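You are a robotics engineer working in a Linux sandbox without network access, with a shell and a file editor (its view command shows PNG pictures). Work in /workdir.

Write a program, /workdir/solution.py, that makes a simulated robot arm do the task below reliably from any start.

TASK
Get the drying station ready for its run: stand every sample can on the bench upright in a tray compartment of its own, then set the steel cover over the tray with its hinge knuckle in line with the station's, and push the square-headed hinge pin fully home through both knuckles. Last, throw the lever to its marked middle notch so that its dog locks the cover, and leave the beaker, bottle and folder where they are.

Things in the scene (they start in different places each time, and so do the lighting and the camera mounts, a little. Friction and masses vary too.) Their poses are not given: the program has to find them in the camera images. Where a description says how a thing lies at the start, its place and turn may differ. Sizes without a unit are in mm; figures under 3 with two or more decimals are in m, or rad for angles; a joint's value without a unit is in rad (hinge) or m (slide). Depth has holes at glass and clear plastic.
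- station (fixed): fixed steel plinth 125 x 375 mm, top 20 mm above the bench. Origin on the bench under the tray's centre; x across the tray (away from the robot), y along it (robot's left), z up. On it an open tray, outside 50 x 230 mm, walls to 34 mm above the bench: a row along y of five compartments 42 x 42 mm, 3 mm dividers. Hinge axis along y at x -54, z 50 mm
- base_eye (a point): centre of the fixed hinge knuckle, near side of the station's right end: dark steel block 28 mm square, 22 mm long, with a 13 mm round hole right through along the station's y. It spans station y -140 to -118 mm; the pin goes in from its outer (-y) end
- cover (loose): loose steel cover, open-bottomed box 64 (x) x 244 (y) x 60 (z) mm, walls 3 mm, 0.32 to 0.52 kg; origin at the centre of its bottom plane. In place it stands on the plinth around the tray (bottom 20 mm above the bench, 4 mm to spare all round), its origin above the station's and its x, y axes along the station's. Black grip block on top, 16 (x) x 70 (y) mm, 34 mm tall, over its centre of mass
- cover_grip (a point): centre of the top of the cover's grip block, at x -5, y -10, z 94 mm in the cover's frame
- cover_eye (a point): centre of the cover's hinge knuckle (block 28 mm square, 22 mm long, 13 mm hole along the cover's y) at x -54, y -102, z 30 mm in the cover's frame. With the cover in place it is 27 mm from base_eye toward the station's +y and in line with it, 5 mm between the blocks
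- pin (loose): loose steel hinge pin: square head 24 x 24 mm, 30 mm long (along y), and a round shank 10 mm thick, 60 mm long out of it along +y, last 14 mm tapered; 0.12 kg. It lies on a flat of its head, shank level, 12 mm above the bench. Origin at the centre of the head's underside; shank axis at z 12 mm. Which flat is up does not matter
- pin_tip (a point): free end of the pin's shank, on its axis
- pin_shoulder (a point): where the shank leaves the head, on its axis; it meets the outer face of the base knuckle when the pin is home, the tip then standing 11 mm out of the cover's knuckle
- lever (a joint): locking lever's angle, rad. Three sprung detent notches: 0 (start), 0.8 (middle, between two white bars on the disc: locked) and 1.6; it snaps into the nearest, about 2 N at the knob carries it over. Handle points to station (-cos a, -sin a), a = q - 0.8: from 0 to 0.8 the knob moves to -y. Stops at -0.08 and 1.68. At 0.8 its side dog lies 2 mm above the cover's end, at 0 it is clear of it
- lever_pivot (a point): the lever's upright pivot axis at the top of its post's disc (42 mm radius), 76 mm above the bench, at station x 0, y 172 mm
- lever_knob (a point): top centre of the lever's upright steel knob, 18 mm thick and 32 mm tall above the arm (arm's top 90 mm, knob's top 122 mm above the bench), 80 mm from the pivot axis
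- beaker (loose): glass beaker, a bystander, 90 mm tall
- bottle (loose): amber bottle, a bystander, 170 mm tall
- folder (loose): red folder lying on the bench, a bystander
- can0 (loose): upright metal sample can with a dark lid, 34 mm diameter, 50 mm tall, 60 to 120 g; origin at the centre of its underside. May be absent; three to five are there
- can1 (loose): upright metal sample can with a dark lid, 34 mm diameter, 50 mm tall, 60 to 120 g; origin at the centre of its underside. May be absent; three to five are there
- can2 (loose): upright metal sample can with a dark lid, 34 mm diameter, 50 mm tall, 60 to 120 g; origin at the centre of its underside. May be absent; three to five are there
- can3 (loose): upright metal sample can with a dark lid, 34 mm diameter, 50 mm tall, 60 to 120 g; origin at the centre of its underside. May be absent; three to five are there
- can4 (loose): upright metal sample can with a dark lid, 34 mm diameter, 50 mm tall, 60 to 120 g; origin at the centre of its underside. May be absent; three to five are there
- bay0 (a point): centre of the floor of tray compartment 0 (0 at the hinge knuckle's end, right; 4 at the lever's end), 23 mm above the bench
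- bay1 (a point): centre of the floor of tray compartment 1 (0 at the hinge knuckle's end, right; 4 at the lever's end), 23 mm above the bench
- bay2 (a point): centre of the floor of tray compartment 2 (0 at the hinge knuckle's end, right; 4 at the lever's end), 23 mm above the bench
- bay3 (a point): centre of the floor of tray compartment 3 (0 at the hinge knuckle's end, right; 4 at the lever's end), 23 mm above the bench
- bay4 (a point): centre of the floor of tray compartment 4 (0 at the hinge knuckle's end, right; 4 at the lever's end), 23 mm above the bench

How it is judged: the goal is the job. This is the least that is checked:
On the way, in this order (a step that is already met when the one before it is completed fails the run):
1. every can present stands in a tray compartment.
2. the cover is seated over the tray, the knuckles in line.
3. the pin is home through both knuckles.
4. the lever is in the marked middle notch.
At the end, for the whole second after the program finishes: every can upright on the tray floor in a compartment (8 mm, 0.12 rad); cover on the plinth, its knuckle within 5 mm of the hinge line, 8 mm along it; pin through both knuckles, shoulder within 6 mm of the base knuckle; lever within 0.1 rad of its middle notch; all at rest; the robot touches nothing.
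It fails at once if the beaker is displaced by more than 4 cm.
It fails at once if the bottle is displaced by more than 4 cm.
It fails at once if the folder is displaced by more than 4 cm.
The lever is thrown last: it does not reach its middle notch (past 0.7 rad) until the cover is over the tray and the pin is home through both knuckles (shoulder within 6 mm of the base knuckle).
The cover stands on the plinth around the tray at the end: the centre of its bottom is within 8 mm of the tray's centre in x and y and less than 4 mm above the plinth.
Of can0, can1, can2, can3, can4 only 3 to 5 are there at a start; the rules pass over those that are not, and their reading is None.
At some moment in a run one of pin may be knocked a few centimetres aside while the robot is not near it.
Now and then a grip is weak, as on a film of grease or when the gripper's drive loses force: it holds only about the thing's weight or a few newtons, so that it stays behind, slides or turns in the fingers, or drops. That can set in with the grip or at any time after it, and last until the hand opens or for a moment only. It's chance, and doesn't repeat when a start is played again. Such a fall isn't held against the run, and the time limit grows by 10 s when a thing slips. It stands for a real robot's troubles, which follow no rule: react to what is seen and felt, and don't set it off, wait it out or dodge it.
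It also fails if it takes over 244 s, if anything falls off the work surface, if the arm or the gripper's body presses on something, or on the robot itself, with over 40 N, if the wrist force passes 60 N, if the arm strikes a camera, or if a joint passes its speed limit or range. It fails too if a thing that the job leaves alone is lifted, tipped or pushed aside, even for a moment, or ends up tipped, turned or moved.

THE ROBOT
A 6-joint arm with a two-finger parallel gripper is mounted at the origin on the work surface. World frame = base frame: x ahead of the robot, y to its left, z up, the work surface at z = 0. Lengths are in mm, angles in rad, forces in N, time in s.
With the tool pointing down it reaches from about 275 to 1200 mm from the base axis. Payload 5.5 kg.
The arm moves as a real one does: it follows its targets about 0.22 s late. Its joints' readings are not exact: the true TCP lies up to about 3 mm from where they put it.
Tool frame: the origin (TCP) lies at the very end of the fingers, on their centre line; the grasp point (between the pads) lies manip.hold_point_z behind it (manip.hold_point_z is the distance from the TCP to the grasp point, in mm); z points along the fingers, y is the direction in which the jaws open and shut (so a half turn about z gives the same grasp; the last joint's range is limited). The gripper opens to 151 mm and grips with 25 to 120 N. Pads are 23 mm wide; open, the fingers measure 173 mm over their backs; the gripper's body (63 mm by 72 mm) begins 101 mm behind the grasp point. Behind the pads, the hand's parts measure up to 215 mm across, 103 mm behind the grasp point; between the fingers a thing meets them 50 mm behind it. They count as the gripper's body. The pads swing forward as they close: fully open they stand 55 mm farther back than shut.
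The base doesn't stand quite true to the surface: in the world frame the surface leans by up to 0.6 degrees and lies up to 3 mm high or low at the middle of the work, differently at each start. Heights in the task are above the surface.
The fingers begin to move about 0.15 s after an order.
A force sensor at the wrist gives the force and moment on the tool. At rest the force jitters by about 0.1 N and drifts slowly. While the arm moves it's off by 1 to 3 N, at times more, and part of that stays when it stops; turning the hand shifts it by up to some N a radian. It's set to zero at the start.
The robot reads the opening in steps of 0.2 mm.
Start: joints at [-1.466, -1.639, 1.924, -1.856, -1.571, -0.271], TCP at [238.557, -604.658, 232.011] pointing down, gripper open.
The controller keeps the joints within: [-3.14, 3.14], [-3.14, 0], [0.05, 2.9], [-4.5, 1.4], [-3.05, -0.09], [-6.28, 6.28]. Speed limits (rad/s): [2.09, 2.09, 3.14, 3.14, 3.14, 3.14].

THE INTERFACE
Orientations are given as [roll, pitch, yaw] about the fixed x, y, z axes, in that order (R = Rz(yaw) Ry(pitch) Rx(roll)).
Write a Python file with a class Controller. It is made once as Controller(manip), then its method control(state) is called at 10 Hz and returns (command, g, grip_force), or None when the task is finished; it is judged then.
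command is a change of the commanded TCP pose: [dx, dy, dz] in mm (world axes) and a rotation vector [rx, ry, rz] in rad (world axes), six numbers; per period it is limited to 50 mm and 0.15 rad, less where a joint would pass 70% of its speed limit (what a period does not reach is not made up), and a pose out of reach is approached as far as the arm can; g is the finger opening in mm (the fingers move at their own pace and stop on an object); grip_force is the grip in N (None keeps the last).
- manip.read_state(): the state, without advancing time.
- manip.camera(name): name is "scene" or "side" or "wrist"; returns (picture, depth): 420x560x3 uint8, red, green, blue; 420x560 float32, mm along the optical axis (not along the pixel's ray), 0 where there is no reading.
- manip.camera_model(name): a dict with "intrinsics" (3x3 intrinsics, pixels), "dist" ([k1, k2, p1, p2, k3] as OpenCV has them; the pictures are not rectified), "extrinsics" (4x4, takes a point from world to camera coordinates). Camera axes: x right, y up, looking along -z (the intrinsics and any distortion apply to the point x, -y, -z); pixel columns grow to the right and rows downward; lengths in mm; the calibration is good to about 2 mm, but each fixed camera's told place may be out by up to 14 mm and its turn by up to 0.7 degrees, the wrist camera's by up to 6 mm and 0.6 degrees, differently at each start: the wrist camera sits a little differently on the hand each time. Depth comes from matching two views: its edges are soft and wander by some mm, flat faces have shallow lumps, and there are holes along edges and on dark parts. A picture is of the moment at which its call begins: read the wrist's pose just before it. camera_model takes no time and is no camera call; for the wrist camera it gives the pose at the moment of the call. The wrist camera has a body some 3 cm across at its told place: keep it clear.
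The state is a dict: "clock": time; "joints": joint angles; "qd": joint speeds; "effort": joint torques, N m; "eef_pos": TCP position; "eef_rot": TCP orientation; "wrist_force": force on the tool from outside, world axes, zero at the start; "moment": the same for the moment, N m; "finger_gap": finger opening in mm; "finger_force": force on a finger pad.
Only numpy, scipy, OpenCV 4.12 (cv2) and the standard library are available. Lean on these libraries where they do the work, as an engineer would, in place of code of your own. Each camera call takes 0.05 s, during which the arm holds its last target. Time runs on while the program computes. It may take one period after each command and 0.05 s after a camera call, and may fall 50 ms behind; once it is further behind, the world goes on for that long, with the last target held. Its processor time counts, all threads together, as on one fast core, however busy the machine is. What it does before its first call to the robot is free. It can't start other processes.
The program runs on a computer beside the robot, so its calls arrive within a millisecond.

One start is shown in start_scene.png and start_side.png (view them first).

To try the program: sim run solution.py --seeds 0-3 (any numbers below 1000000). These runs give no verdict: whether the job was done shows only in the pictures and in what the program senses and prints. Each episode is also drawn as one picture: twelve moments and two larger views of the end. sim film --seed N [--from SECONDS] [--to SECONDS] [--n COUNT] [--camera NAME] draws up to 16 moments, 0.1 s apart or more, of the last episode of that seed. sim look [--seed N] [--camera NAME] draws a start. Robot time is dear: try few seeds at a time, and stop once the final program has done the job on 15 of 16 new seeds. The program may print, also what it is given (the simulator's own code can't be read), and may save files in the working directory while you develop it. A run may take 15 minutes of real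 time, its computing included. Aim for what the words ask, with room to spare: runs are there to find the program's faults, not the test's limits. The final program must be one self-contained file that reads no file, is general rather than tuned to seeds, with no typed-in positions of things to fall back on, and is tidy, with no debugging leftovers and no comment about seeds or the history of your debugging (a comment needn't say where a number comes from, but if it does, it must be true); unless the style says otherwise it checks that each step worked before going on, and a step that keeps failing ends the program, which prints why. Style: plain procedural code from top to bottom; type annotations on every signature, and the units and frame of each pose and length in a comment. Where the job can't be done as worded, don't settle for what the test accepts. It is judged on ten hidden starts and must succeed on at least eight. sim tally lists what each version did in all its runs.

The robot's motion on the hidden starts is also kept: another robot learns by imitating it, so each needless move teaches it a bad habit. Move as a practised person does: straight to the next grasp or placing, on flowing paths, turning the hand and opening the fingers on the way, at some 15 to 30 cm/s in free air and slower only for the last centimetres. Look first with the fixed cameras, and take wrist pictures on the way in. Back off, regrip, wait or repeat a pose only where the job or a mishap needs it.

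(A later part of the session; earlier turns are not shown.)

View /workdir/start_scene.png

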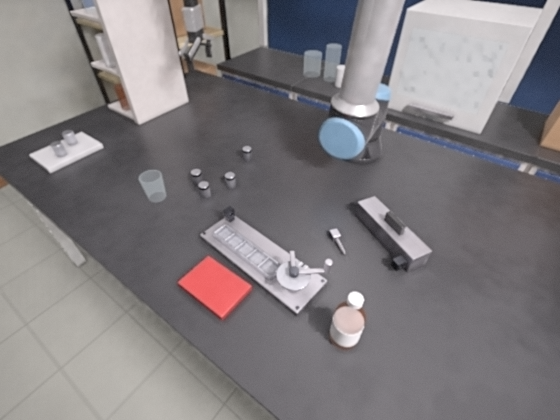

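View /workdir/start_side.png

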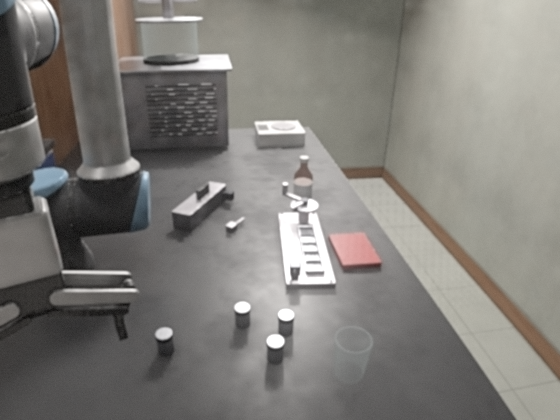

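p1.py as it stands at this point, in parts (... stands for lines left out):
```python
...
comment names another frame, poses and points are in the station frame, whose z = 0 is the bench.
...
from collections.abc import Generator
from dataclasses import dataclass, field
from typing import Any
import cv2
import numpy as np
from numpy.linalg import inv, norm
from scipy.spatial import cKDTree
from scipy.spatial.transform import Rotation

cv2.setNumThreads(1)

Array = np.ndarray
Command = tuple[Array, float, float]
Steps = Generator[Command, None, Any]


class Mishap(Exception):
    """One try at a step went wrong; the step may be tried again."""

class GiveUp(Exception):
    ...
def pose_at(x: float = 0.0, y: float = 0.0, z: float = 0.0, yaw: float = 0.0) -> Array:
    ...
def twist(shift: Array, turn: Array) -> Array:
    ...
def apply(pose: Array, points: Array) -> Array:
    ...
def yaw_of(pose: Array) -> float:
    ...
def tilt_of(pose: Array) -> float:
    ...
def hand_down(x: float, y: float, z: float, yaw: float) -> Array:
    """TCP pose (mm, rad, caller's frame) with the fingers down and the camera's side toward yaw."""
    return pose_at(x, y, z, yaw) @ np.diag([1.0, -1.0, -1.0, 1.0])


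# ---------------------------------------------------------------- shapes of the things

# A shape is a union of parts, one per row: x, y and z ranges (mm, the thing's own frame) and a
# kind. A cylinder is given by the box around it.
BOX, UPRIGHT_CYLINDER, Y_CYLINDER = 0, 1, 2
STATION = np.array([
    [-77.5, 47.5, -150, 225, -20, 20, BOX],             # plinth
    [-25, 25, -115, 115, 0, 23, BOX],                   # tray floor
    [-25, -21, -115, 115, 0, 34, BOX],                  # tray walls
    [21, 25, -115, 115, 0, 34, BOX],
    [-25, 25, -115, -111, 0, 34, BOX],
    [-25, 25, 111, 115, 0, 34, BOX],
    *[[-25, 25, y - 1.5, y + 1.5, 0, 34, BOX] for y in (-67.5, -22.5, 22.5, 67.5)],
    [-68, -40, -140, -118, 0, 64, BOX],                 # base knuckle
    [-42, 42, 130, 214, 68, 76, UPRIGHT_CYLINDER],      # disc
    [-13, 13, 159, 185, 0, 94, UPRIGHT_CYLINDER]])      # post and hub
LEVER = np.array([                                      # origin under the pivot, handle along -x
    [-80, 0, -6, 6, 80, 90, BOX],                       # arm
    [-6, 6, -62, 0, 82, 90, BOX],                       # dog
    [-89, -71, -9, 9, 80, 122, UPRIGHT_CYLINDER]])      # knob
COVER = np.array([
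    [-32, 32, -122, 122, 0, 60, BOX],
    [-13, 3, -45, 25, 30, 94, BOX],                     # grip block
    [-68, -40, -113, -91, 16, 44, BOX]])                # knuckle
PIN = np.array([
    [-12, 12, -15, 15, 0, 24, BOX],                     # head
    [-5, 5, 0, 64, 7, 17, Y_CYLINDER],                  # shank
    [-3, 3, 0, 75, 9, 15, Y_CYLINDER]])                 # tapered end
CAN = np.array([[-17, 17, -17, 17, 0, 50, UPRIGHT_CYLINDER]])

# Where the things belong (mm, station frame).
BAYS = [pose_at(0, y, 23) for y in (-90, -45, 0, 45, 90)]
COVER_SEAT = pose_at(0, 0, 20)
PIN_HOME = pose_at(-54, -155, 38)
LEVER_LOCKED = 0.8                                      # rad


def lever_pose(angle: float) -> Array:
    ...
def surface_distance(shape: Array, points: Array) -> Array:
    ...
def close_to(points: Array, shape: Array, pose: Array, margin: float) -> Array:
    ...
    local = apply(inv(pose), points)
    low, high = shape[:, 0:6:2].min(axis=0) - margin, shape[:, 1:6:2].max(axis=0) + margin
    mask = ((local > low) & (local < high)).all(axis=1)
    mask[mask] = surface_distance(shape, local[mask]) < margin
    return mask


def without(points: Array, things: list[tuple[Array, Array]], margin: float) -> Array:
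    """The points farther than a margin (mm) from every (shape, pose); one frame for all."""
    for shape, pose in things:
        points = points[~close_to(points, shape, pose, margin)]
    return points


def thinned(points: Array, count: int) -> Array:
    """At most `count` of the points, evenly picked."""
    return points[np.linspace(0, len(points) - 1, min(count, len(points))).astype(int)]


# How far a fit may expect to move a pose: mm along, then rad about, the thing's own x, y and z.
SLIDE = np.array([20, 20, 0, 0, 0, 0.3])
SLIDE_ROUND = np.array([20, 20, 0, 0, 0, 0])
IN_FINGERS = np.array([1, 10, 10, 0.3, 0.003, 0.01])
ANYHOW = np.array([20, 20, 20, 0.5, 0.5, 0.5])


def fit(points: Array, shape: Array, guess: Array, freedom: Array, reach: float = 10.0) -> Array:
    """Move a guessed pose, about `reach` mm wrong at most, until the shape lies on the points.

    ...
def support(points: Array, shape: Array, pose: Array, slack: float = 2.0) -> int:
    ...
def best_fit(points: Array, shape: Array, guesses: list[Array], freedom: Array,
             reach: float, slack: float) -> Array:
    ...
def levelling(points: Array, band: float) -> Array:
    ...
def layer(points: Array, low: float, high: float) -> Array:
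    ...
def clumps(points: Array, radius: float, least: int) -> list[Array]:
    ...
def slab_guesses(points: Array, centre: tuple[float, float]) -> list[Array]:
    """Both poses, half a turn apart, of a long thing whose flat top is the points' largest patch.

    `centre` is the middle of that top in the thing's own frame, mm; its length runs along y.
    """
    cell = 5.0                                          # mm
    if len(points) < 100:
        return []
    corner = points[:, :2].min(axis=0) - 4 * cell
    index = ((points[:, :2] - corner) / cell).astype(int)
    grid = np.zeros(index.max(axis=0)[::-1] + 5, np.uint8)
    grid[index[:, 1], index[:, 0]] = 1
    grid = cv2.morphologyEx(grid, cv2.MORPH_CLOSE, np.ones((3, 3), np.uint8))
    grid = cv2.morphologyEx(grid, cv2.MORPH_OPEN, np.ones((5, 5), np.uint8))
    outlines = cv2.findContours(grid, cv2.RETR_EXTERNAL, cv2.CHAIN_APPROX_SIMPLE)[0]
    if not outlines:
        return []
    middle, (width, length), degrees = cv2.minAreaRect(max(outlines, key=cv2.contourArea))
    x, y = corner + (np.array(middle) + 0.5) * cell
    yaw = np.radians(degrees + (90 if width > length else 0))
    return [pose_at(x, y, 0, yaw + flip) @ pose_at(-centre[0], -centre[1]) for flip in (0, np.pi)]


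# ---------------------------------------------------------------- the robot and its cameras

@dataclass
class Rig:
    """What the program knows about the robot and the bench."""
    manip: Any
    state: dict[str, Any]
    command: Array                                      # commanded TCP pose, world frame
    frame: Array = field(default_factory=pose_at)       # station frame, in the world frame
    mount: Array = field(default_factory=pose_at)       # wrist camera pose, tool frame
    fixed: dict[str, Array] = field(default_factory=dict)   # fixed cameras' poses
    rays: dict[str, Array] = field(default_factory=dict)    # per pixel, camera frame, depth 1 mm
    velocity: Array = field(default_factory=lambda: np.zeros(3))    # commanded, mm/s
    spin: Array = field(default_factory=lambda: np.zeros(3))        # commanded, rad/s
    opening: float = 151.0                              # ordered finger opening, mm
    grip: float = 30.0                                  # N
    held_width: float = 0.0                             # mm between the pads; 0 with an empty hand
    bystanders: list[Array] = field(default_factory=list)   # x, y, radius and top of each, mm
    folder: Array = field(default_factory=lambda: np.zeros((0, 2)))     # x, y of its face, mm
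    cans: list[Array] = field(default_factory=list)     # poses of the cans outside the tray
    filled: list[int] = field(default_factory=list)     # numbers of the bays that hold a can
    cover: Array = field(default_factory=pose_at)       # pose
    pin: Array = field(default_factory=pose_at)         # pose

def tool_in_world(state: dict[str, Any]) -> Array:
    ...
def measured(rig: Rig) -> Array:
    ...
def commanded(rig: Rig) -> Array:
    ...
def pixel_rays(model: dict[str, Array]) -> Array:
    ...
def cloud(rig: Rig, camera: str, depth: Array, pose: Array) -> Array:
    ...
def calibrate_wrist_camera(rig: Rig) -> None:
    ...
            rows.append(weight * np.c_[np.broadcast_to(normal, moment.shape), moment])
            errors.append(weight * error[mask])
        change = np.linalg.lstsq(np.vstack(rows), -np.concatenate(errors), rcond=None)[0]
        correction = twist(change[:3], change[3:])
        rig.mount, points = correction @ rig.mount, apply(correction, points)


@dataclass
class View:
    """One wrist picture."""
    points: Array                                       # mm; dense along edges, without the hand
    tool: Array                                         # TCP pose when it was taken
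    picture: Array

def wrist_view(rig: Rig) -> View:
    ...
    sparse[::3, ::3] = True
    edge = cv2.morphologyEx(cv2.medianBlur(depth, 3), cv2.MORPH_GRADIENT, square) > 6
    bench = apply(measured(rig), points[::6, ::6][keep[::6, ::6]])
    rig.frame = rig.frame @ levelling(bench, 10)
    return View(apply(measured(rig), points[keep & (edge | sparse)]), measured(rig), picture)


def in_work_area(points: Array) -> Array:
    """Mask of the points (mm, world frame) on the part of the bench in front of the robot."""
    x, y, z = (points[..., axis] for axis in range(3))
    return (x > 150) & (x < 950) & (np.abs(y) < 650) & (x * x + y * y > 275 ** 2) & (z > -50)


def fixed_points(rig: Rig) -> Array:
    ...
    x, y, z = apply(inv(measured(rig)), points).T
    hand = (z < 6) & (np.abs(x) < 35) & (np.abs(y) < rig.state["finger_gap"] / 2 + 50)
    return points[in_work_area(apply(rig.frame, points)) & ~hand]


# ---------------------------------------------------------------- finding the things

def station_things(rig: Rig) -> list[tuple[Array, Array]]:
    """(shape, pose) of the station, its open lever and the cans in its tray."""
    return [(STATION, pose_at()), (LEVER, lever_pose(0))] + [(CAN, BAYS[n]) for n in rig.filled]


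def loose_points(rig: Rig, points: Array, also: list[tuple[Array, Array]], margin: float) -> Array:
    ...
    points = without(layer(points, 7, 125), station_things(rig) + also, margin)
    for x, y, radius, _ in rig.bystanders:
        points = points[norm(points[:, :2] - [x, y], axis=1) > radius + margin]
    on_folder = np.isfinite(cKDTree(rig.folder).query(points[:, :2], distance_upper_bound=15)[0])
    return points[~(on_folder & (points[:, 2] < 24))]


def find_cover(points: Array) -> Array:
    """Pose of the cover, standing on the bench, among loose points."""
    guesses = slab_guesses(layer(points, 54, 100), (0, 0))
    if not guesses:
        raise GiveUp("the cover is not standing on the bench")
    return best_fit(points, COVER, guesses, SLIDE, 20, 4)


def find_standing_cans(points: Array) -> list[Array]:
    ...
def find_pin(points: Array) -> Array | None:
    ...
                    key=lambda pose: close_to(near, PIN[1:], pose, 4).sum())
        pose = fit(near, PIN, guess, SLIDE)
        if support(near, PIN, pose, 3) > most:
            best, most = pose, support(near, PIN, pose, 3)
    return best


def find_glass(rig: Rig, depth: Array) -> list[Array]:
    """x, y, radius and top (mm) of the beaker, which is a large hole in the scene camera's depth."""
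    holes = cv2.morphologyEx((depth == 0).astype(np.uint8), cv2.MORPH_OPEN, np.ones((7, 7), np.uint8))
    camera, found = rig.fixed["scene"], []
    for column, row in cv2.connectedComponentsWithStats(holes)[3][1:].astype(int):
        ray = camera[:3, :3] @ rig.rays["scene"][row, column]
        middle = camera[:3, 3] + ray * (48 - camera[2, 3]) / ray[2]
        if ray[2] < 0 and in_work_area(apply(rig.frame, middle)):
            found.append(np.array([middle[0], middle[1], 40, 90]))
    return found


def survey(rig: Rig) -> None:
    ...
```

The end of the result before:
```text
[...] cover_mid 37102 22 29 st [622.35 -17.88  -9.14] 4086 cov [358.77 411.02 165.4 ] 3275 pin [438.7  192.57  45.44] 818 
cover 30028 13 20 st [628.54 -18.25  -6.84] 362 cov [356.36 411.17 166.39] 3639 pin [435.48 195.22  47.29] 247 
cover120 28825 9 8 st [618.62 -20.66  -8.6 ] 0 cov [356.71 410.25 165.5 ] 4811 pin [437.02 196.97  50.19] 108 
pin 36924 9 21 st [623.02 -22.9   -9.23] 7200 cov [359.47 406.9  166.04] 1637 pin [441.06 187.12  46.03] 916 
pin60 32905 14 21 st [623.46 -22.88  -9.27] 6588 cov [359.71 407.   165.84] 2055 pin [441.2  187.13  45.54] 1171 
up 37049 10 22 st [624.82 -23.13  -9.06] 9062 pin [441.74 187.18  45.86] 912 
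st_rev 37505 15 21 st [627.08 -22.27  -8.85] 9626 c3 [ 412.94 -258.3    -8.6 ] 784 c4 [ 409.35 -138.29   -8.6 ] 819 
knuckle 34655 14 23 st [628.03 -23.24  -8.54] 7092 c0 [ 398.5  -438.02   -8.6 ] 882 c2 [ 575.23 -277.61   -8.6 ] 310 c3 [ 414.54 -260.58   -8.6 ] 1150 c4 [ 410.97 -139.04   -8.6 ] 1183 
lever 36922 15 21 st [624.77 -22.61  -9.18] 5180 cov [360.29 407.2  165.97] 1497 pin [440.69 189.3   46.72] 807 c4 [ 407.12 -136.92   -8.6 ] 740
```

```bash
cd /workdir; python3 - <<'E'
s=open('p1.py').read()
def rep(a,b):
    global s
    assert s.count(a)==1,(a,s.count(a))
    s=s.replace(a,b)
rep('''CAN = np.array([[-17, 17, -17, 17, 0, 50, UPRIGHT_CYLINDER]])
''','''CAN = np.array([[-17, 17, -17, 17, 0, 50, UPRIGHT_CYLINDER]])
BEAKER = np.array([[-40, 40, -40, 40, 0, 90, UPRIGHT_CYLINDER]])
BOTTLE = np.array([[-40, 40, -40, 40, 0, 170, UPRIGHT_CYLINDER]])
''')
rep('''Command = tuple''','''Thing = tuple[Array, Array]                             # a shape and its pose
Command = tuple''')
s=s.replace("list[tuple[Array, Array]]","list[Thing]")
rep('''IN_FINGERS = np.array([1, 10, 10, 0.3, 0.003, 0.01])''','''IN_FINGERS = np.array([1, 10, 10, 0.3, 0, 0.003])       # the jaws close along x''')
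rep('''    held_width: float = 0.0                             # mm between the pads; 0 with an empty hand
    bystanders: list[Array] = field(default_factory=list)   # x, y, radius and top of each, mm
    folder: Array = field(default_factory=lambda: np.zeros((0, 2)))     # x, y of its face, mm
''','''    load: Load | None = None
    bystanders: list[Thing] = field(default_factory=list)
''')
rep('''    cover: Array = field(default_factory=pose_at)       # pose
    pin: Array = field(default_factory=pose_at)         # pose
''','''    cover: Array | None = None                          # pose; None if held or not known
    pin: Array | None = None                            # pose; None if held or not known
''')
rep('''@dataclass
class Rig:''','''@dataclass
class Load:
    """The thing in the hand."""
    shape: Array
    pose: Array                                         # tool frame
    width: float                                        # finger opening on it, mm


@dataclass
class Rig:''')
a=s.index('@dataclass\nclass View');b=s.index('def in_work_area')
s=s[:a]+'''def tray_cans(rig: Rig) -> list[Thing]:
    """The cans that stand in the tray."""
    return [(CAN, BAYS[number]) for number in rig.filled]


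def fixtures(rig: Rig) -> list[Thing]:
    """The things that stay where they are until the lever is thrown."""
    return [(STATION, pose_at()), (LEVER, lever_pose(0))] + tray_cans(rig) + rig.bystanders


def placed(shape: Array, pose: Array | None) -> list[Thing]:
    """A list that holds the thing if its pose (station frame) is known."""
    return [] if pose is None else [(shape, pose)]


def all_things(rig: Rig) -> list[Thing]:
    """Everything known to be on the bench."""
    return (fixtures(rig) + placed(COVER, rig.cover) + placed(PIN, rig.pin)
            + [(CAN, can) for can in rig.cans])


def wrist_points(rig: Rig) -> Array:
    """What the wrist camera sees, dense along edges and without the hand, mm.

    The picture also corrects the station frame, and the pose of the load in the hand. As both
    come from one picture, most errors of the camera and of the joints cancel between them.
    """
    rig.state = rig.manip.read_state()
    rig.picture, depth = rig.manip.camera("wrist")
    seen = cloud(rig, "wrist", depth, rig.mount)        # tool frame
    x, y, z = cv2.split(seen)
    outside_pads = (np.abs(y) > rig.state["finger_gap"] / 2 - 2) | (z < -55)
    hand = (z < 2) & (np.abs(x) < 25) & (np.abs(y) < 115) & outside_pads & (depth > 0)
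    square = np.ones((5, 5), np.uint8)
    keep = (depth > 0) & (depth < 700) & (cv2.dilate(hand.astype(np.uint8), square) == 0)
    bench = apply(measured(rig), seen[::6, ::6][keep[::6, ::6]])
    rig.frame = rig.frame @ levelling(bench, 10)

    wanted = cv2.morphologyEx(cv2.medianBlur(depth, 3), cv2.MORPH_GRADIENT, square) > 6
    wanted[::3, ::3] = True
    seen = seen[keep & wanted]
    points = apply(measured(rig), seen)
    others = [(LEVER, lever_pose(0))] + tray_cans(rig) + placed(COVER, rig.cover)
    if rig.load:
        rig.load.pose = inv(measured(rig)) @ find_load(rig.load, measured(rig), points)
        others.append((rig.load.shape, measured(rig) @ rig.load.pose))
    points = without(points[::2], others, 5)
    station = fit(points, STATION, pose_at(), SLIDE, 20)
    if support(points, STATION, station) > 700:
        rig.frame = rig.frame @ station
    return apply(measured(rig), seen)


def find_load(load: Load, tool: Array, points: Array) -> Array:
    """Pose of the load among points taken at a TCP pose; it may have slid or turned in the hand."""
    expected = tool @ load.pose
    pose = fit(points, load.shape, expected, IN_FINGERS, 8)
    return pose


'''+s[b:]
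rep('''    load: Load | None = None
''','''    load: Load | None = None
    picture: Array | None = None                        # the latest wrist picture
''')
a=s.index('def station_things');b=s.index('def find_cover')
s=s[:a]+'''def loose_points(rig: Rig, points: Array, also: list[Thing], margin: float) -> Array:
    """Points above the bench and `margin` mm clear of the fixtures and of further things."""
    return without(layer(points, 7, 135), fixtures(rig) + also, margin)


'''+s[b:]
a=s.index('def find_glass')
s=s[:a]+'''def find_beaker(rig: Rig, depth: Array) -> list[Thing]:
    """Glass on the bench, other than known bystanders: large holes in the scene camera's depth."""
    holes = (depth == 0).astype(np.uint8)
    holes = cv2.morphologyEx(holes, cv2.MORPH_OPEN, np.ones((7, 7), np.uint8))
    camera, found = rig.fixed["scene"], []
    for column, row in cv2.connectedComponentsWithStats(holes)[3][1:].astype(int):
        ray = camera[:3, :3] @ rig.rays["scene"][row, column]
        middle = camera[:3, 3] + ray * (48 - camera[2, 3]) / ray[2]     # at half its height
        if ray[2] < 0 and in_work_area(apply(rig.frame, middle)):
            found.append(middle)
    found = without(np.reshape(found, (-1, 3)), rig.bystanders, 20)
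    return [(BEAKER, pose_at(x, y)) for x, y, _ in found]


def find_folder(red: Array) -> list[Thing]:
    """The folder as the box around the red points on the bench, mm."""
    if len(red) < 100:
        return []
    red = red[norm(red - np.median(red, axis=0), axis=1) < 110]
    (x, y), (width, length), degrees = cv2.minAreaRect(red[:, :2].astype(np.float32))
    shape = np.array([[-width / 2, width / 2, -length / 2, length / 2, 0, 16, BOX]])
    return [(shape, pose_at(x, y, 0, np.radians(degrees)))]


def survey(rig: Rig) -> None:
    """Place both fixed cameras relative to the station, then find everything on the bench."""
    stations, depths, folder = [], {}, []
    for camera in ("scene", "side"):
        told = inv(rig.manip.camera_model(camera)["extrinsics"])
        picture, depths[camera] = rig.manip.camera(camera)
        points = cloud(rig, camera, depths[camera], told)       # world frame
        keep = (depths[camera] > 0) & in_work_area(points)
        bench = levelling(points[keep], 40)
        points = apply(inv(bench), points[keep])                # world frame, levelled
        red = picture[keep][:, 0] > 1.25 * picture[keep][:, 1] + 10
        guesses = stations[:1] or slab_guesses(layer(points[~red], 15, 38), (-15, 37.5))
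        if not guesses:
            raise GiveUp("the station is not in sight")
        station = best_fit(layer(points[~red], 7, 100), STATION, guesses, SLIDE, 35, 4)
        stations.append(station)
        rig.fixed[camera] = inv(bench @ station) @ told
        folder.append(apply(inv(station), layer(points[red], 8, 24)))
    apart = inv(stations[0]) @ stations[1]
    rig.frame = stations[0] @ pose_at(*apart[:2, 3] / 2, 0, yaw_of(apart) / 2)

    points = fixed_points(rig)
    rig.bystanders = [(BOTTLE, pose_at(x, y)) for x, y, _ in clumps(layer(points, 150, 178), 20, 30)
                      if norm(apply(rig.frame, np.array([x, y, 0]))) > 350]
    rig.bystanders += find_beaker(rig, depths["scene"]) + find_folder(np.vstack(folder))
    rig.cover = find_cover(loose_points(rig, points, [], 8))
    points = loose_points(rig, points, [(COVER, rig.cover)], 8)
    rig.cans = find_standing_cans(points)
    rig.pin = find_pin(without(points, [(CAN, can) for can in rig.cans], 8))
'''
open('p1.py','w').write(s)
E
cat > p2.py <<'E'


# ---------------------------------------------------------------- motion

PERIOD = 0.1                                            # s
SPEED, BRAKING, ACCELERATION = 280.0, 650.0, 1000.0     # mm/s, mm/s^2, mm/s^2
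SPIN, SPIN_BRAKING, SPIN_ACCELERATION = 1.3, 3.0, 4.0   # rad/s, rad/s^2, rad/s^2
HEADROOM = 12.0                                         # mm kept above things passed over
ARCH = 25.0                                             # mm more, over which corners are rounded
STILL = np.zeros(3)


def capped(vector: Array, length: float) -> Array:
    """The vector, shortened to a length if it is longer."""
    return vector * min(1.0, length / max(norm(vector), 1e-9))


def closing_rate(error: Array, top: float, braking: float) -> Array:
    """The rate (mm/s or rad/s), up to `top`, from which an error (mm or rad) is braked to zero."""
    half_step = braking * PERIOD / 2
    return capped(error / PERIOD, min(top, np.sqrt(half_step ** 2 + 2 * braking * norm(error)) - half_step))


def time_to_close(error: float, top: float, braking: float) -> float:
    """Seconds that closing_rate needs for an error (mm or rad)."""
    if error < top ** 2 / (2 * braking):
        return np.sqrt(2 * error / braking)
    return error / top + top / (2 * braking)


def tick(rig: Rig, velocity: Array, spin: Array) -> Steps:
    """One period toward a velocity (mm/s) and spin (rad/s); notices a load that has left the hand."""
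    rig.velocity += capped(capped(velocity, 300) - rig.velocity, ACCELERATION * PERIOD)
    rig.spin += capped(capped(spin, SPIN) - rig.spin, SPIN_ACCELERATION * PERIOD)
    shift, turn = (rig.frame[:3, :3] @ rate * PERIOD for rate in (rig.velocity, rig.spin))
    rig.command[:3, :3] = twist(STILL, turn)[:3, :3] @ rig.command[:3, :3]
    rig.command[:3, 3] += shift
    yield np.r_[shift, turn], rig.opening, rig.grip
    if rig.load and rig.state["finger_gap"] < rig.load.width - 5:
        rig.load = None
        raise Mishap("it slipped out of the fingers")


def pause(rig: Rig, seconds: float) -> Steps:
    """Come to rest and stay there."""
    for _ in range(round(seconds / PERIOD)):
        yield from tick(rig, STILL, STILL)


def turn_left(rig: Rig, goal: Array) -> Array:
    """Rotation vector (rad) still to go to a TCP pose, the way round that the last joint allows."""
    yaw = (yaw_of(goal) - yaw_of(commanded(rig)) + np.pi) % (2 * np.pi) - np.pi
    lag = (yaw_of(commanded(rig)) - yaw_of(measured(rig)) + np.pi) % (2 * np.pi) - np.pi
    there, here = apply(rig.frame, goal[:3, 3]), rig.state["eef_pos"]
    swing = np.arctan2(there[1], there[0]) - np.arctan2(here[1], here[0])
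    if abs(rig.state["joints"][5] + swing - lag - yaw) > 6.0 and abs(yaw) > 0.2:
        yaw -= np.sign(yaw) * 2 * np.pi
    lean = (pose_at(yaw=-yaw) @ goal)[:3, :3] @ commanded(rig)[:3, :3].T
    return Rotation.from_matrix(lean).as_rotvec() + [0, 0, yaw]


def passing_height(rig: Rig, goal: Array) -> float:
    """TCP height (mm) at which the hand and its load clear everything on the way to a TCP pose."""
    radius, hang = 60.0, 0.0                            # mm around and below the TCP
    if rig.load:
        corners = np.array([[part[i], part[j], part[k]] for part in rig.load.shape
                            for i in (0, 1) for j in (2, 3) for k in (4, 5)])
        for tool in (commanded(rig), goal):
            reach = apply(tool @ rig.load.pose, corners) - tool[:3, 3]
            radius = max(radius, norm(reach[:, :2], axis=1).max() + 5)
            hang = max(hang, -reach[:, 2].min())
    path = np.linspace(commanded(rig)[:3, 3], goal[:3, 3], 40)
    top = 30.0
    for shape, pose in all_things(rig):
        for part in shape:
            summit = apply(pose, np.array([[0, 0, part[5]]]))[0, 2]
            path[:, 2] = summit
            if summit > top and close_to(path, part[None], pose, radius).any():
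                top = summit
    return top + HEADROOM + hang


def travel(rig: Rig, goal: Array, height: float, within: float = 0.5) -> Steps:
    """Arch toward a TCP pose, keeping above a height (mm) until straight over it.

    Returns, still moving, once the level distance left is `within` mm.
    """
    while True:
        here = commanded(rig)[:3, 3]
        offset, turn = (goal[:3, 3] - here) * [1, 1, 0], turn_left(rig, goal)
        if max(norm(offset), 150 * norm(turn)) <= within:
            return
        climb = closing_rate(np.array([0, 0, height + ARCH - here[2]]), SPEED, BRAKING)
        if here[2] < height - HEADROOM / 2 and max(norm(offset), 150 * norm(turn)) > 8:
            yield from tick(rig, climb, STILL)
            continue
        seconds = max(time_to_close(norm(offset), SPEED, BRAKING),
                      time_to_close(norm(turn), SPIN, SPIN_BRAKING), PERIOD)
        sink = max((min(height, here[2]) - here[2]) / seconds, -SPEED)
        rise = max(sink, climb[2]) if seconds > 0.55 else sink
        yield from tick(rig, closing_rate(offset, SPEED, BRAKING) + [0, 0, rise],
                        closing_rate(turn, SPIN, SPIN_BRAKING))


def approach(rig: Rig, goal: Array, slow_zone: float, slow_speed: float, limit: float = 12.0) -> Steps:
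    """Go straight to a TCP pose, the last `slow_zone` mm at `slow_speed` mm/s.

    Returns whether the force changed by `limit` N on the way, which stops the move there.
    """
    unloaded = rig.state["wrist_force"]
    for _ in range(150):
        offset, turn = goal[:3, 3] - commanded(rig)[:3, 3], turn_left(rig, goal)
        if norm(rig.state["wrist_force"] - unloaded) > limit:
            back = measured(rig)[:3, 3] - commanded(rig)[:3, 3]
            rig.velocity = capped(back / PERIOD, 300)
            yield from tick(rig, rig.velocity.copy(), STILL)
            rig.velocity = np.zeros(3)
            return True
        if norm(offset) < 0.05 and norm(goal[:3, 3] - measured(rig)[:3, 3]) < 1.5:
            return False
        top = min(220.0, np.sqrt(slow_speed ** 2 + BRAKING * max(norm(offset) - slow_zone, 0)))
        yield from tick(rig, closing_rate(offset, top, BRAKING), closing_rate(turn, SPIN, SPIN_BRAKING))
    raise Mishap("the hand did not get there")


def rise(rig: Rig, height: float) -> Steps:
    """Go straight up to a TCP height in mm; returns while still moving."""
    while commanded(rig)[2, 3] < height:
        climb = np.array([0, 0, height + ARCH - commanded(rig)[2, 3]])
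        yield from tick(rig, closing_rate(climb, SPEED, BRAKING), STILL)


def grasp(rig: Rig, shape: Array, pose: Array, hold: Array, width: float) -> Steps:
    """Go down to the TCP pose `hold` (thing's frame) and grip a thing that is `width` mm wide."""
    yield from travel(rig, pose @ hold, commanded(rig)[2, 3] - ARCH / 2)
    if (yield from approach(rig, pose @ hold, 5, 80)):
        raise Mishap("the fingers touched something on the way down")
    rig.opening = 0.0
    for _ in range(12):
        before = rig.state["finger_gap"]
        yield from pause(rig, PERIOD)
        if abs(rig.state["finger_gap"] - before) < 0.5 and before < width + 3:
            break
    if abs(rig.state["finger_gap"] - width) > 3:
        raise Mishap(f"the fingers closed to {rig.state['finger_gap']:.0f} mm, not {width:.0f} mm")
    rig.load = Load(shape, inv(hold), rig.state["finger_gap"])


def release(rig: Rig, opening: float) -> Steps:
    """Open the fingers to `opening` mm and wait until they are clear of what they held."""
    rig.load, rig.opening = None, opening
    for _ in range(10):
        yield from pause(rig, PERIOD)
        if rig.state["finger_gap"] > opening - 6:
            return


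def carry(rig: Rig, target: Array) -> Steps:
    """Bring the load over a target pose, checking both with the wrist camera on the way."""
    yield from rise(rig, passing_height(rig, target @ inv(rig.load.pose)) - HEADROOM / 2)
    for within in (np.inf, 110, 25):
        goal = target @ inv(rig.load.pose)
        if within < np.inf:
            yield from travel(rig, goal, height, within)
        wrist_points(rig)
        height = passing_height(rig, target @ inv(rig.load.pose))
    yield from travel(rig, target @ inv(rig.load.pose), height)


# ---------------------------------------------------------------- the four steps

# How each thing is held: the TCP pose in the thing's frame, mm.
CAN_HOLD = hand_down(0, 0, 18, -np.pi / 2)
COVER_HOLD = hand_down(-5, -10, 65, np.pi / 2)
PIN_HOLD = hand_down(0, -1, 4, np.pi / 2)


def clearance(things: list[Thing], tool: Array, opening: float) -> float:
    """Least distance (mm) from things to the hand at a TCP pose, with an opening in mm."""
    half = opening / 2
    outline = [(12, half + 11, 0), (12, half + 11, -25), (13, half + 18, -52), (21, half + 35, -66),
               (21, half / 2 + 38, -105), (32, 42, -125)]       # tool frame: |x|, |y|, z
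    hand = np.array([[a * x, b * y, z] for x, y, z in outline for a in (-1, 0, 1) for b in (-1, 1)])
    return min(surface_distance(shape, apply(inv(pose) @ tool, hand)).min() for shape, pose in things)


def facing(rig: Rig, can: Array, opening: float) -> Array:
    """A standing can's pose, turned as little from the tray's as leaves the hand room at it."""
    others = [thing for thing in all_things(rig) if norm(thing[1][:3, 3] - can[:3, 3]) > 20]
    turned = [pose_at(*can[:3, 3], yaw) for yaw in np.radians(np.arange(-90, 91, 15))]
    return max(turned, key=lambda pose: min(clearance(others, pose @ CAN_HOLD, opening), 14)
               - 3 * abs(yaw_of(pose)))


def load_can(rig: Rig) -> Steps:
    """Move the nearest loose can to the farthest free bay that is needed."""
    free = [number for number in range(len(BAYS)) if number not in rig.filled]
    bay = free[min(len(rig.cans), len(free)) - 1]
    rig.cans.sort(key=lambda can: norm(can[:2, 3] - commanded(rig)[:2, 3]))
    rig.opening, rig.grip = 52.0, 30.0
    can = facing(rig, rig.cans[0], rig.opening)
    height = passing_height(rig, can @ CAN_HOLD)
    for within in (110, 12):
        yield from travel(rig, can @ CAN_HOLD, height, within)
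        points = wrist_points(rig)
        seen = fit(points, CAN, can, SLIDE_ROUND, 18)
        found = support(points, CAN, seen) > 200
        can = seen if found else can
    if not found:
        raise Mishap("the can is not where it was")
    yield from grasp(rig, CAN, can, CAN_HOLD, 34)
    rig.cans.pop(0)

    yield from carry(rig, BAYS[bay])
    goal = pose_at(z=0.5) @ BAYS[bay] @ inv(rig.load.pose)
    if (yield from approach(rig, goal, 14, 60)) and measured(rig)[2, 3] > goal[2, 3] + 5:
        raise Mishap("the can did not go into its bay")
    yield from release(rig, 48)
    points = wrist_points(rig)
    if support(points, CAN, fit(points, CAN, BAYS[bay], SLIDE_ROUND, 6)) < 200:
        raise Mishap("the can does not stand in its bay")
    rig.filled.append(bay)


def seat_cover(rig: Rig) -> Steps:
    """Set the cover over the tray."""
    rig.opening, rig.grip = 40.0, 45.0
    height = passing_height(rig, rig.cover @ COVER_HOLD)
    for within in (110, 12):
        yield from travel(rig, rig.cover @ COVER_HOLD, height, within)
        points = wrist_points(rig)
        seen = fit(points, COVER, rig.cover, SLIDE, 18)
        found = support(points, COVER, seen) > 1000
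        rig.cover = seen if found else rig.cover
    if not found:
        raise Mishap("the cover is not where it was")
    yield from grasp(rig, COVER, rig.cover, COVER_HOLD, 16)
    rig.cover = None

    yield from carry(rig, COVER_SEAT)
    goal = COVER_SEAT @ inv(rig.load.pose)
    if (yield from approach(rig, goal, 18, 45)) and measured(rig)[2, 3] > goal[2, 3] + 4:
        raise Mishap("the cover did not go down over the tray")
    yield from release(rig, 40)
    rig.cover = COVER_SEAT
    rig.cover = fit(wrist_points(rig), COVER, COVER_SEAT, ANYHOW, 8)
    if norm(rig.cover[:2, 3]) > 5 or rig.cover[2, 3] > 23 or tilt_of(rig.cover) > 0.03:
        raise Mishap("the cover is not seated")


def insert_pin(rig: Rig) -> Steps:
    """Push the pin home through both knuckles."""
    rig.opening, rig.grip = 40.0, 30.0
    rig.pin = find_pin(loose_points(rig, fixed_points(rig), [(COVER, rig.cover)], 8))
    height = passing_height(rig, rig.pin @ PIN_HOLD)
    for within in (70, 8):
        yield from travel(rig, rig.pin @ PIN_HOLD, height, within)
        points = wrist_points(rig)
        seen = fit(points, PIN, rig.pin, SLIDE, 15)
        found = support(points, PIN, seen) > 300
        rig.pin = seen if found else rig.pin
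    if not found:
        raise Mishap("the pin is not where it was")
    yield from grasp(rig, PIN, rig.pin, PIN_HOLD, 24)
    rig.pin = None

    lined_up = PIN_HOME @ pose_at(y=-70)
    yield from carry(rig, lined_up)
    yield from approach(rig, lined_up @ inv(rig.load.pose), 0, 60)
    wrist_points(rig)
    yield from approach(rig, PIN_HOME @ pose_at(y=-5) @ inv(rig.load.pose), 100, 50, 20)
    yield from approach(rig, PIN_HOME @ pose_at(y=2) @ inv(rig.load.pose), 100, 12, 6)
    yield from release(rig, 36)
    rig.pin = fit(wrist_points(rig), PIN, PIN_HOME, ANYHOW, 8)


def throw_lever(rig: Rig) -> Steps:
    """Cage the knob between the pads and take it round to the middle notch."""
    cage = hand_down(-80, 0, 100, np.pi)                # TCP pose, lever's frame
    rig.opening = 36.0
    goal = lever_pose(0) @ cage
    height = passing_height(rig, goal)
    yield from travel(rig, goal, height, 40)
    wrist_points(rig)
    yield from travel(rig, goal, height)
    rig.opening = 24.0
    yield from approach(rig, goal, 5, 80)
    rig.opening = 20.0
    for share in np.linspace(0, np.pi, 13)[1:]:
        goal = lever_pose(LEVER_LOCKED * (1 - np.cos(share)) / 2) @ cage
        yield from tick(rig, (goal - commanded(rig))[:3, 3] / PERIOD, turn_left(rig, goal) / PERIOD)
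    yield from approach(rig, goal, 5, 80)
    yield from release(rig, 36)
    yield from rise(rig, 145)
    yield from pause(rig, 0.5)
    wrist_points(rig)


def job(rig: Rig) -> Steps:
    """The whole task, from the first look to the last check."""
    calibrate_wrist_camera(rig)
    survey(rig)
    while rig.cans:
        yield from load_can(rig)
    yield from seat_cover(rig)
    yield from insert_pin(rig)
    yield from throw_lever(rig)


class Controller:
    """Runs the job, one period per call."""

    def __init__(self, manip: Any) -> None:
        state = manip.read_state()
        self.rig = Rig(manip, state, tool_in_world(state))
        self.rig.rays = {camera: pixel_rays(manip.camera_model(camera))
                         for camera in ("scene", "side", "wrist")}
        self.steps = job(self.rig)

    def control(self, state: dict[str, Any]) -> Command | None:
        self.rig.state = state
        try:
            return next(self.steps, None)
        except (GiveUp, Mishap) as reason:
            print(f"stopped: {reason}")
            return None
E
cat > tail.py <<'E'


# ======== development instrumentation (not part of the solution)
import pickle as _pk, sys as _sys, os as _os, time as _time
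np.set_printoptions(precision=1,suppress=True,linewidth=200)
_L={'log':[],'shots':[],'ev':[]}
def _P(p): return None if p is None else np.r_[p[:3,3],np.degrees(Rotation.from_matrix(p[:3,:3]).as_euler('xyz'))]
def _ev(*a):
    _L['ev'].append(f"{_R.state['clock']:6.2f} "+' '.join(str(x) for x in a))
class _M:
    def __init__(s,m): s.m=m
    def __getattr__(s,k): return getattr(s.m,k)
    def camera(s,c):
        st=s.m.read_state();mod=s.m.camera_model(c);r=s.m.camera(c);_L['shots'].append((c,st,mod,r[0],r[1],_R.frame.copy(),_R.mount.copy()));return r
def _wrap(name,fmt):
    f=globals()[name]
    def g(*a,**k):
        r=f(*a,**k);fmt(r,*a);return r
    globals()[name]=g
def _nm(s):
    return next((k for k in('STATION','COVER','PIN','CAN','LEVER') if globals()[k] is s),'?')
_wrap('support',lambda r,p,s,pose,*a:_ev('   sup',_sys._getframe(2).f_code.co_name,_nm(s),r,_P(pose)))
_wrap('wrist_points',lambda r,rig:_ev('shot',len(_L['shots'])-1,_sys._getframe(2).f_code.co_name,'tcp',_P(measured(rig)),'frame',_P(rig.frame),'load',_P(inv(rig.load.pose)) if rig.load else ''))
def _gwrap(name):
    f=globals()[name]
    def g(rig,*a,**k):
        t=rig.state['clock'];n=len(_L['log'])
        r=yield from f(rig,*a,**k)
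        F=np.array([l[0]['wrist_force'] for l in _L['log'][n-1:]])
        _ev(name,f"{rig.state['clock']-t:.1f}s",r,'tcp',_P(measured(rig)),'dF',(F-F[0])[norm(F-F[0],axis=1).argmax()],'gap',round(rig.state['finger_gap'],1),round(rig.state['finger_force'],1),'cover',_P(rig.cover) if name in('seat_cover',) else '','pin',_P(rig.pin) if name=='insert_pin' else '')
        return r
    globals()[name]=g
for _n in('approach','grasp','release','load_can','seat_cover','insert_pin','throw_lever'): _gwrap(_n)
_C=Controller
class Controller(_C):
    def __init__(s,m):
        global _R
        super().__init__(m);_R=s.rig;s.rig.manip=_M(m)
        s.key='%d'%abs(inv(m.camera_model('scene')['extrinsics'])[:3,3]@[1000,100,10])
    def control(s,st):
        _L['log'].append((st,s.rig.command.copy(),s.rig.frame.copy(),s.rig.opening,s.rig.load is not None))
        try: r=super().control(st)
        except Exception:
            import traceback;print(traceback.format_exc());r=None
        if r is None:
            _pk.dump(_L,open(f'runs/{s.key}.pkl','wb'));open(f'runs/{s.key}.txt','w').write('\n'.join(_L['ev'])+'\n')
            print('key',s.key,'t',round(st['clock'],1),'filled',s.rig.filled,'cover',_P(s.rig.cover),'pin',_P(s.rig.pin))
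        return r
E
mkdir -p runs; cat > mk.sh <<'E'
cat p1.py p2.py > solution.py; cat solution.py tail.py $1 > dev.py
E
sh mk.sh; time sim run dev.py --seeds 0-0; cat runs/*.txt
```

```text
seed 0: ran (18.3 s)
  peaks (forces smoothed over 0.04 s; joint_speed as a share of its limit): {'wrist_N': 7.97, 'joint_speed': 0.41}
  printed:
    stopped: it slipped out of the fingers
    key 1113531 t 17.0 filled [4, 3] cover [-329.4  381.9    0.     0.     0.   173.6] pin [-216.   180.4    0.     0.     0.    56.1]
seed 0 drawn, picture: /workdir/pics/film_14_0.png
1 run
  0.00    sup <lambda> STATION 2669 [598.2  53.6   0.    0.    0.  171.2]
  0.00    sup <lambda> STATION 4045 [616.5 -22.3   0.    0.    0.   -8.7]
  0.00    sup <lambda> STATION 3140 [620.5 -18.6   0.    0.    0.   -9. ]
  0.00    sup <lambda> COVER 3417 [-329.4  381.9    0.     0.     0.   173.6]
  0.00    sup <lambda> COVER 2938 [-329.1  382.1    0.     0.     0.    -6.3]
  0.00    sup find_pin PIN 156 [-216.   180.4    0.     0.     0.    56.1]
  0.00    sup find_pin PIN 156 [-216.   180.4    0.     0.     0.    56.1]
  0.00    sup find_pin PIN 28 [ -18.2 -371.2    0.     0.     0.    29. ]
  0.85    sup wrist_points STATION 280 [16.5 -2.4  0.   0.   0.  -0.3]
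  0.85 shot 5 load_can tcp [-242.2 -572.   187.7  179.9   -0.8  -78.7] frame [618.5 -20.4   7.8   0.8   0.   -8.9] load 
  0.85    sup load_can CAN 192 [-151.1 -446.5    0.     0.     0.     0. ]
  1.30    sup wrist_points STATION 0 [0. 0. 0. 0. 0. 0.]
  1.30 shot 6 load_can tcp [-185.1 -489.9  126.1 -180.    -0.2  -89.5] frame [618.5 -20.4   7.1   0.8   0.   -8.9] load 
  1.30    sup load_can CAN 556 [-151.  -446.4    0.     0.     0.     0. ]
  2.45 approach 0.9s False tcp [-151.1 -446.4   18.7  180.     0.   -90. ] dF [ 0.4 -0.1  1.3] gap 52.0 0.0 cover  pin 
  2.85 grasp 1.6s None tcp [-150.8 -446.7   18.3 -180.    -0.   -90. ] dF [ 0.6 -0.2  4.1] gap 32.4 30.7 cover  pin 
  3.35    sup wrist_points STATION 0 [0. 0. 0. 0. 0. 0.]
  3.35 shot 7 carry tcp [-150.7 -447.    74.1  180.     0.   -90. ] frame [618.5 -20.4   6.3   0.8   0.   -8.9] load [  0.1  -0.2  19.7 180.   -1.1 -90. ]
  5.20    sup wrist_points STATION 3340 [7.8 2.7 0.  0.  0.  0.4]
  5.20 shot 8 carry tcp [ -46.7  -52.6  150.2 -179.8   -1.   -90.4] frame [626.6 -18.9   3.    0.8   0.2  -8.5] load [ -0.2  -0.5  19.8 180.   -1.3 -90. ]
  5.55    sup wrist_points STATION 4900 [-0.7  0.5  0.   0.   0.  -0.3]
  5.55 shot 9 carry tcp [ -21.    27.6  145.6 -179.9   -1.2  -89.8] frame [626.  -18.3   2.2   0.8   0.3  -8.8] load [  0.   -0.4  19.8 180.   -1.6 -90. ]
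  6.80 approach 1.0s False tcp [ -0.1  89.6  44.5 180.   -1.6 -90. ] dF [-1.4 -1.1 -0.8] gap 32.4 30.3 cover  pin 
  7.10 release 0.3s None tcp [  0.   89.6  43.4 180.   -1.6 -90. ] dF [0.1 0.2 1.4] gap 48.0 0.0 cover  pin 
  7.10    sup wrist_points STATION 6023 [-0.5 -0.5  0.   0.   0.  -0.1]
  7.10 shot 10 load_can tcp [  0.4  90.1  44.6 180.   -1.6 -89.9] frame [625.4 -18.7   1.1   0.7   0.3  -8.9] load 
  7.10    sup load_can CAN 1646 [ 0.2 89.7 23.   0.   0.   0. ]
  7.10 load_can 7.1s None tcp [  0.4  90.1  44.6 180.   -1.6 -89.9] dF [ 0.3 -0.1  4. ] gap 48.0 0.0 cover  pin 
  8.35    sup wrist_points STATION 5135 [ 1.2 -0.8  0.   0.   0.   0. ]
  8.35 shot 11 load_can tcp [-99.9 -33.4 127.3 180.   -0.1 -90. ] frame [626.5 -19.7   2.8   0.8   0.2  -8.9] load 
  8.35    sup load_can CAN 1000 [-197.  -147.7    0.     0.     0.     0. ]
  8.80    sup wrist_points STATION 4824 [ 0.9 -0.9  0.   0.   0.  -0. ]
  8.80 shot 12 load_can tcp [-169.2 -114.7  116.6  180.    -0.   -90. ] frame [627.2 -20.8   3.8   0.8   0.2  -8.9] load 
  8.80    sup load_can CAN 720 [-197.1 -147.3    0.     0.     0.     0. ]
  9.85 approach 0.9s False tcp [-197.1 -147.3   19.3  180.     0.   -90. ] dF [ 2.   1.1 -1.2] gap 52.0 0.0 cover  pin 
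 10.25 grasp 1.4s None tcp [-196.7 -147.5   18.4 -180.    -0.   -90. ] dF [-1.   1.   7.1] gap 32.6 30.5 cover  pin 
 10.65    sup wrist_points STATION 4946 [ 1.3 -1.1  0.   0.   0.  -0. ]
 10.65 shot 13 carry tcp [-198.  -146.4   50.7  179.9    0.   -90. ] frame [628.3 -22.1   4.1   0.9   0.1  -8.9] load [ -0.4   1.1  19.  180.   -1.4 -90. ]
 11.60    sup wrist_points STATION 4317 [-1.6  2.   0.   0.   0.  -0.1]
 11.60 shot 14 carry tcp [-102.3  -58.8  132.7 -179.9   -1.3  -89.9] frame [627.1 -19.8   3.1   0.8   0.2  -8.9] load [  0.1   1.2  19.  180.   -1.4 -90. ]
 11.95    sup wrist_points STATION 4896 [-0.9  0.8  0.   0.   0.   0. ]
 11.95 shot 15 carry tcp [ -41.6    0.2  126.4 -179.9   -1.4  -90. ] frame [626.3 -18.8   2.4   0.8   0.2  -8.9] load [ -0.1   1.2  19.  180.   -1.3 -90. ]
 13.10 approach 0.9s False tcp [ -0.2  46.2  43.8 180.   -1.3 -90. ] dF [-0.8  0.1 -1.7] gap 32.4 30.2 cover  pin 
 13.40 release 0.3s None tcp [ -0.1  46.2  42.6 180.   -1.3 -90. ] dF [-0.3 -0.3  1.1] gap 48.0 0.0 cover  pin 
 13.40    sup wrist_points STATION 5831 [-0.6 -0.2  0.   0.   0.   0.1]
 13.40 shot 16 load_can tcp [   0.6   46.4   43.5 -180.    -1.2  -90.1] frame [625.7 -18.9   1.4   0.8   0.3  -8.8] load 
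 13.40    sup load_can CAN 1679 [ 0.5 44.6 23.   0.   0.   0. ]
 13.40 load_can 6.3s None tcp [   0.6   46.4   43.5 -180.    -1.2  -90.1] dF [-0.9  0.6  6.7] gap 48.0 0.0 cover  pin 
 14.65    sup wrist_points STATION 3306 [ 1.8  0.1  0.   0.   0.  -0.2]
 14.65 shot 17 load_can tcp [  -5.2 -112.4  109.3  179.9   -0.1  -89.8] frame [627.5 -19.1   3.3   0.8   0.2  -9. ] load 
 14.65    sup load_can CAN 549 [ -12.9 -260.1    0.     0.     0.     0. ]
 15.10    sup wrist_points STATION 1261 [ 1.4 -0.8  0.   0.   0.  -0.2]
 15.10 shot 18 load_can tcp [ -10.6 -218.    99.   180.    -0.   -89.8] frame [628.8 -20.2   4.1   0.8   0.2  -9.2] load 
 15.10    sup load_can CAN 745 [ -11.7 -259.4    0.     0.     0.     0. ]
 16.05 approach 0.8s False tcp [ -11.8 -259.4   19.4  180.     0.   -90. ] dF [ 0.8  0.2 -1.1] gap 52.0 0.0 cover  pin 
 16.45 grasp 1.3s None tcp [ -11.4 -259.6   18.4 -180.    -0.   -90. ] dF [-0.1  0.3  4.4] gap 32.4 30.9 cover  pin 
 16.85    sup wrist_points STATION 276 [-5.5 -0.2  0.   0.   0.   1.1]
 16.85 shot 19 carry tcp [ -11.6 -259.5   50.8  179.9    0.   -90. ] frame [628.8 -20.2   4.1   0.8   0.1  -9.2] load [ -0.    0.9  25.3 180.   -2.8 -90. ]

real	0m47.368s
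user	0m0.056s
sys	0m0.001s
```

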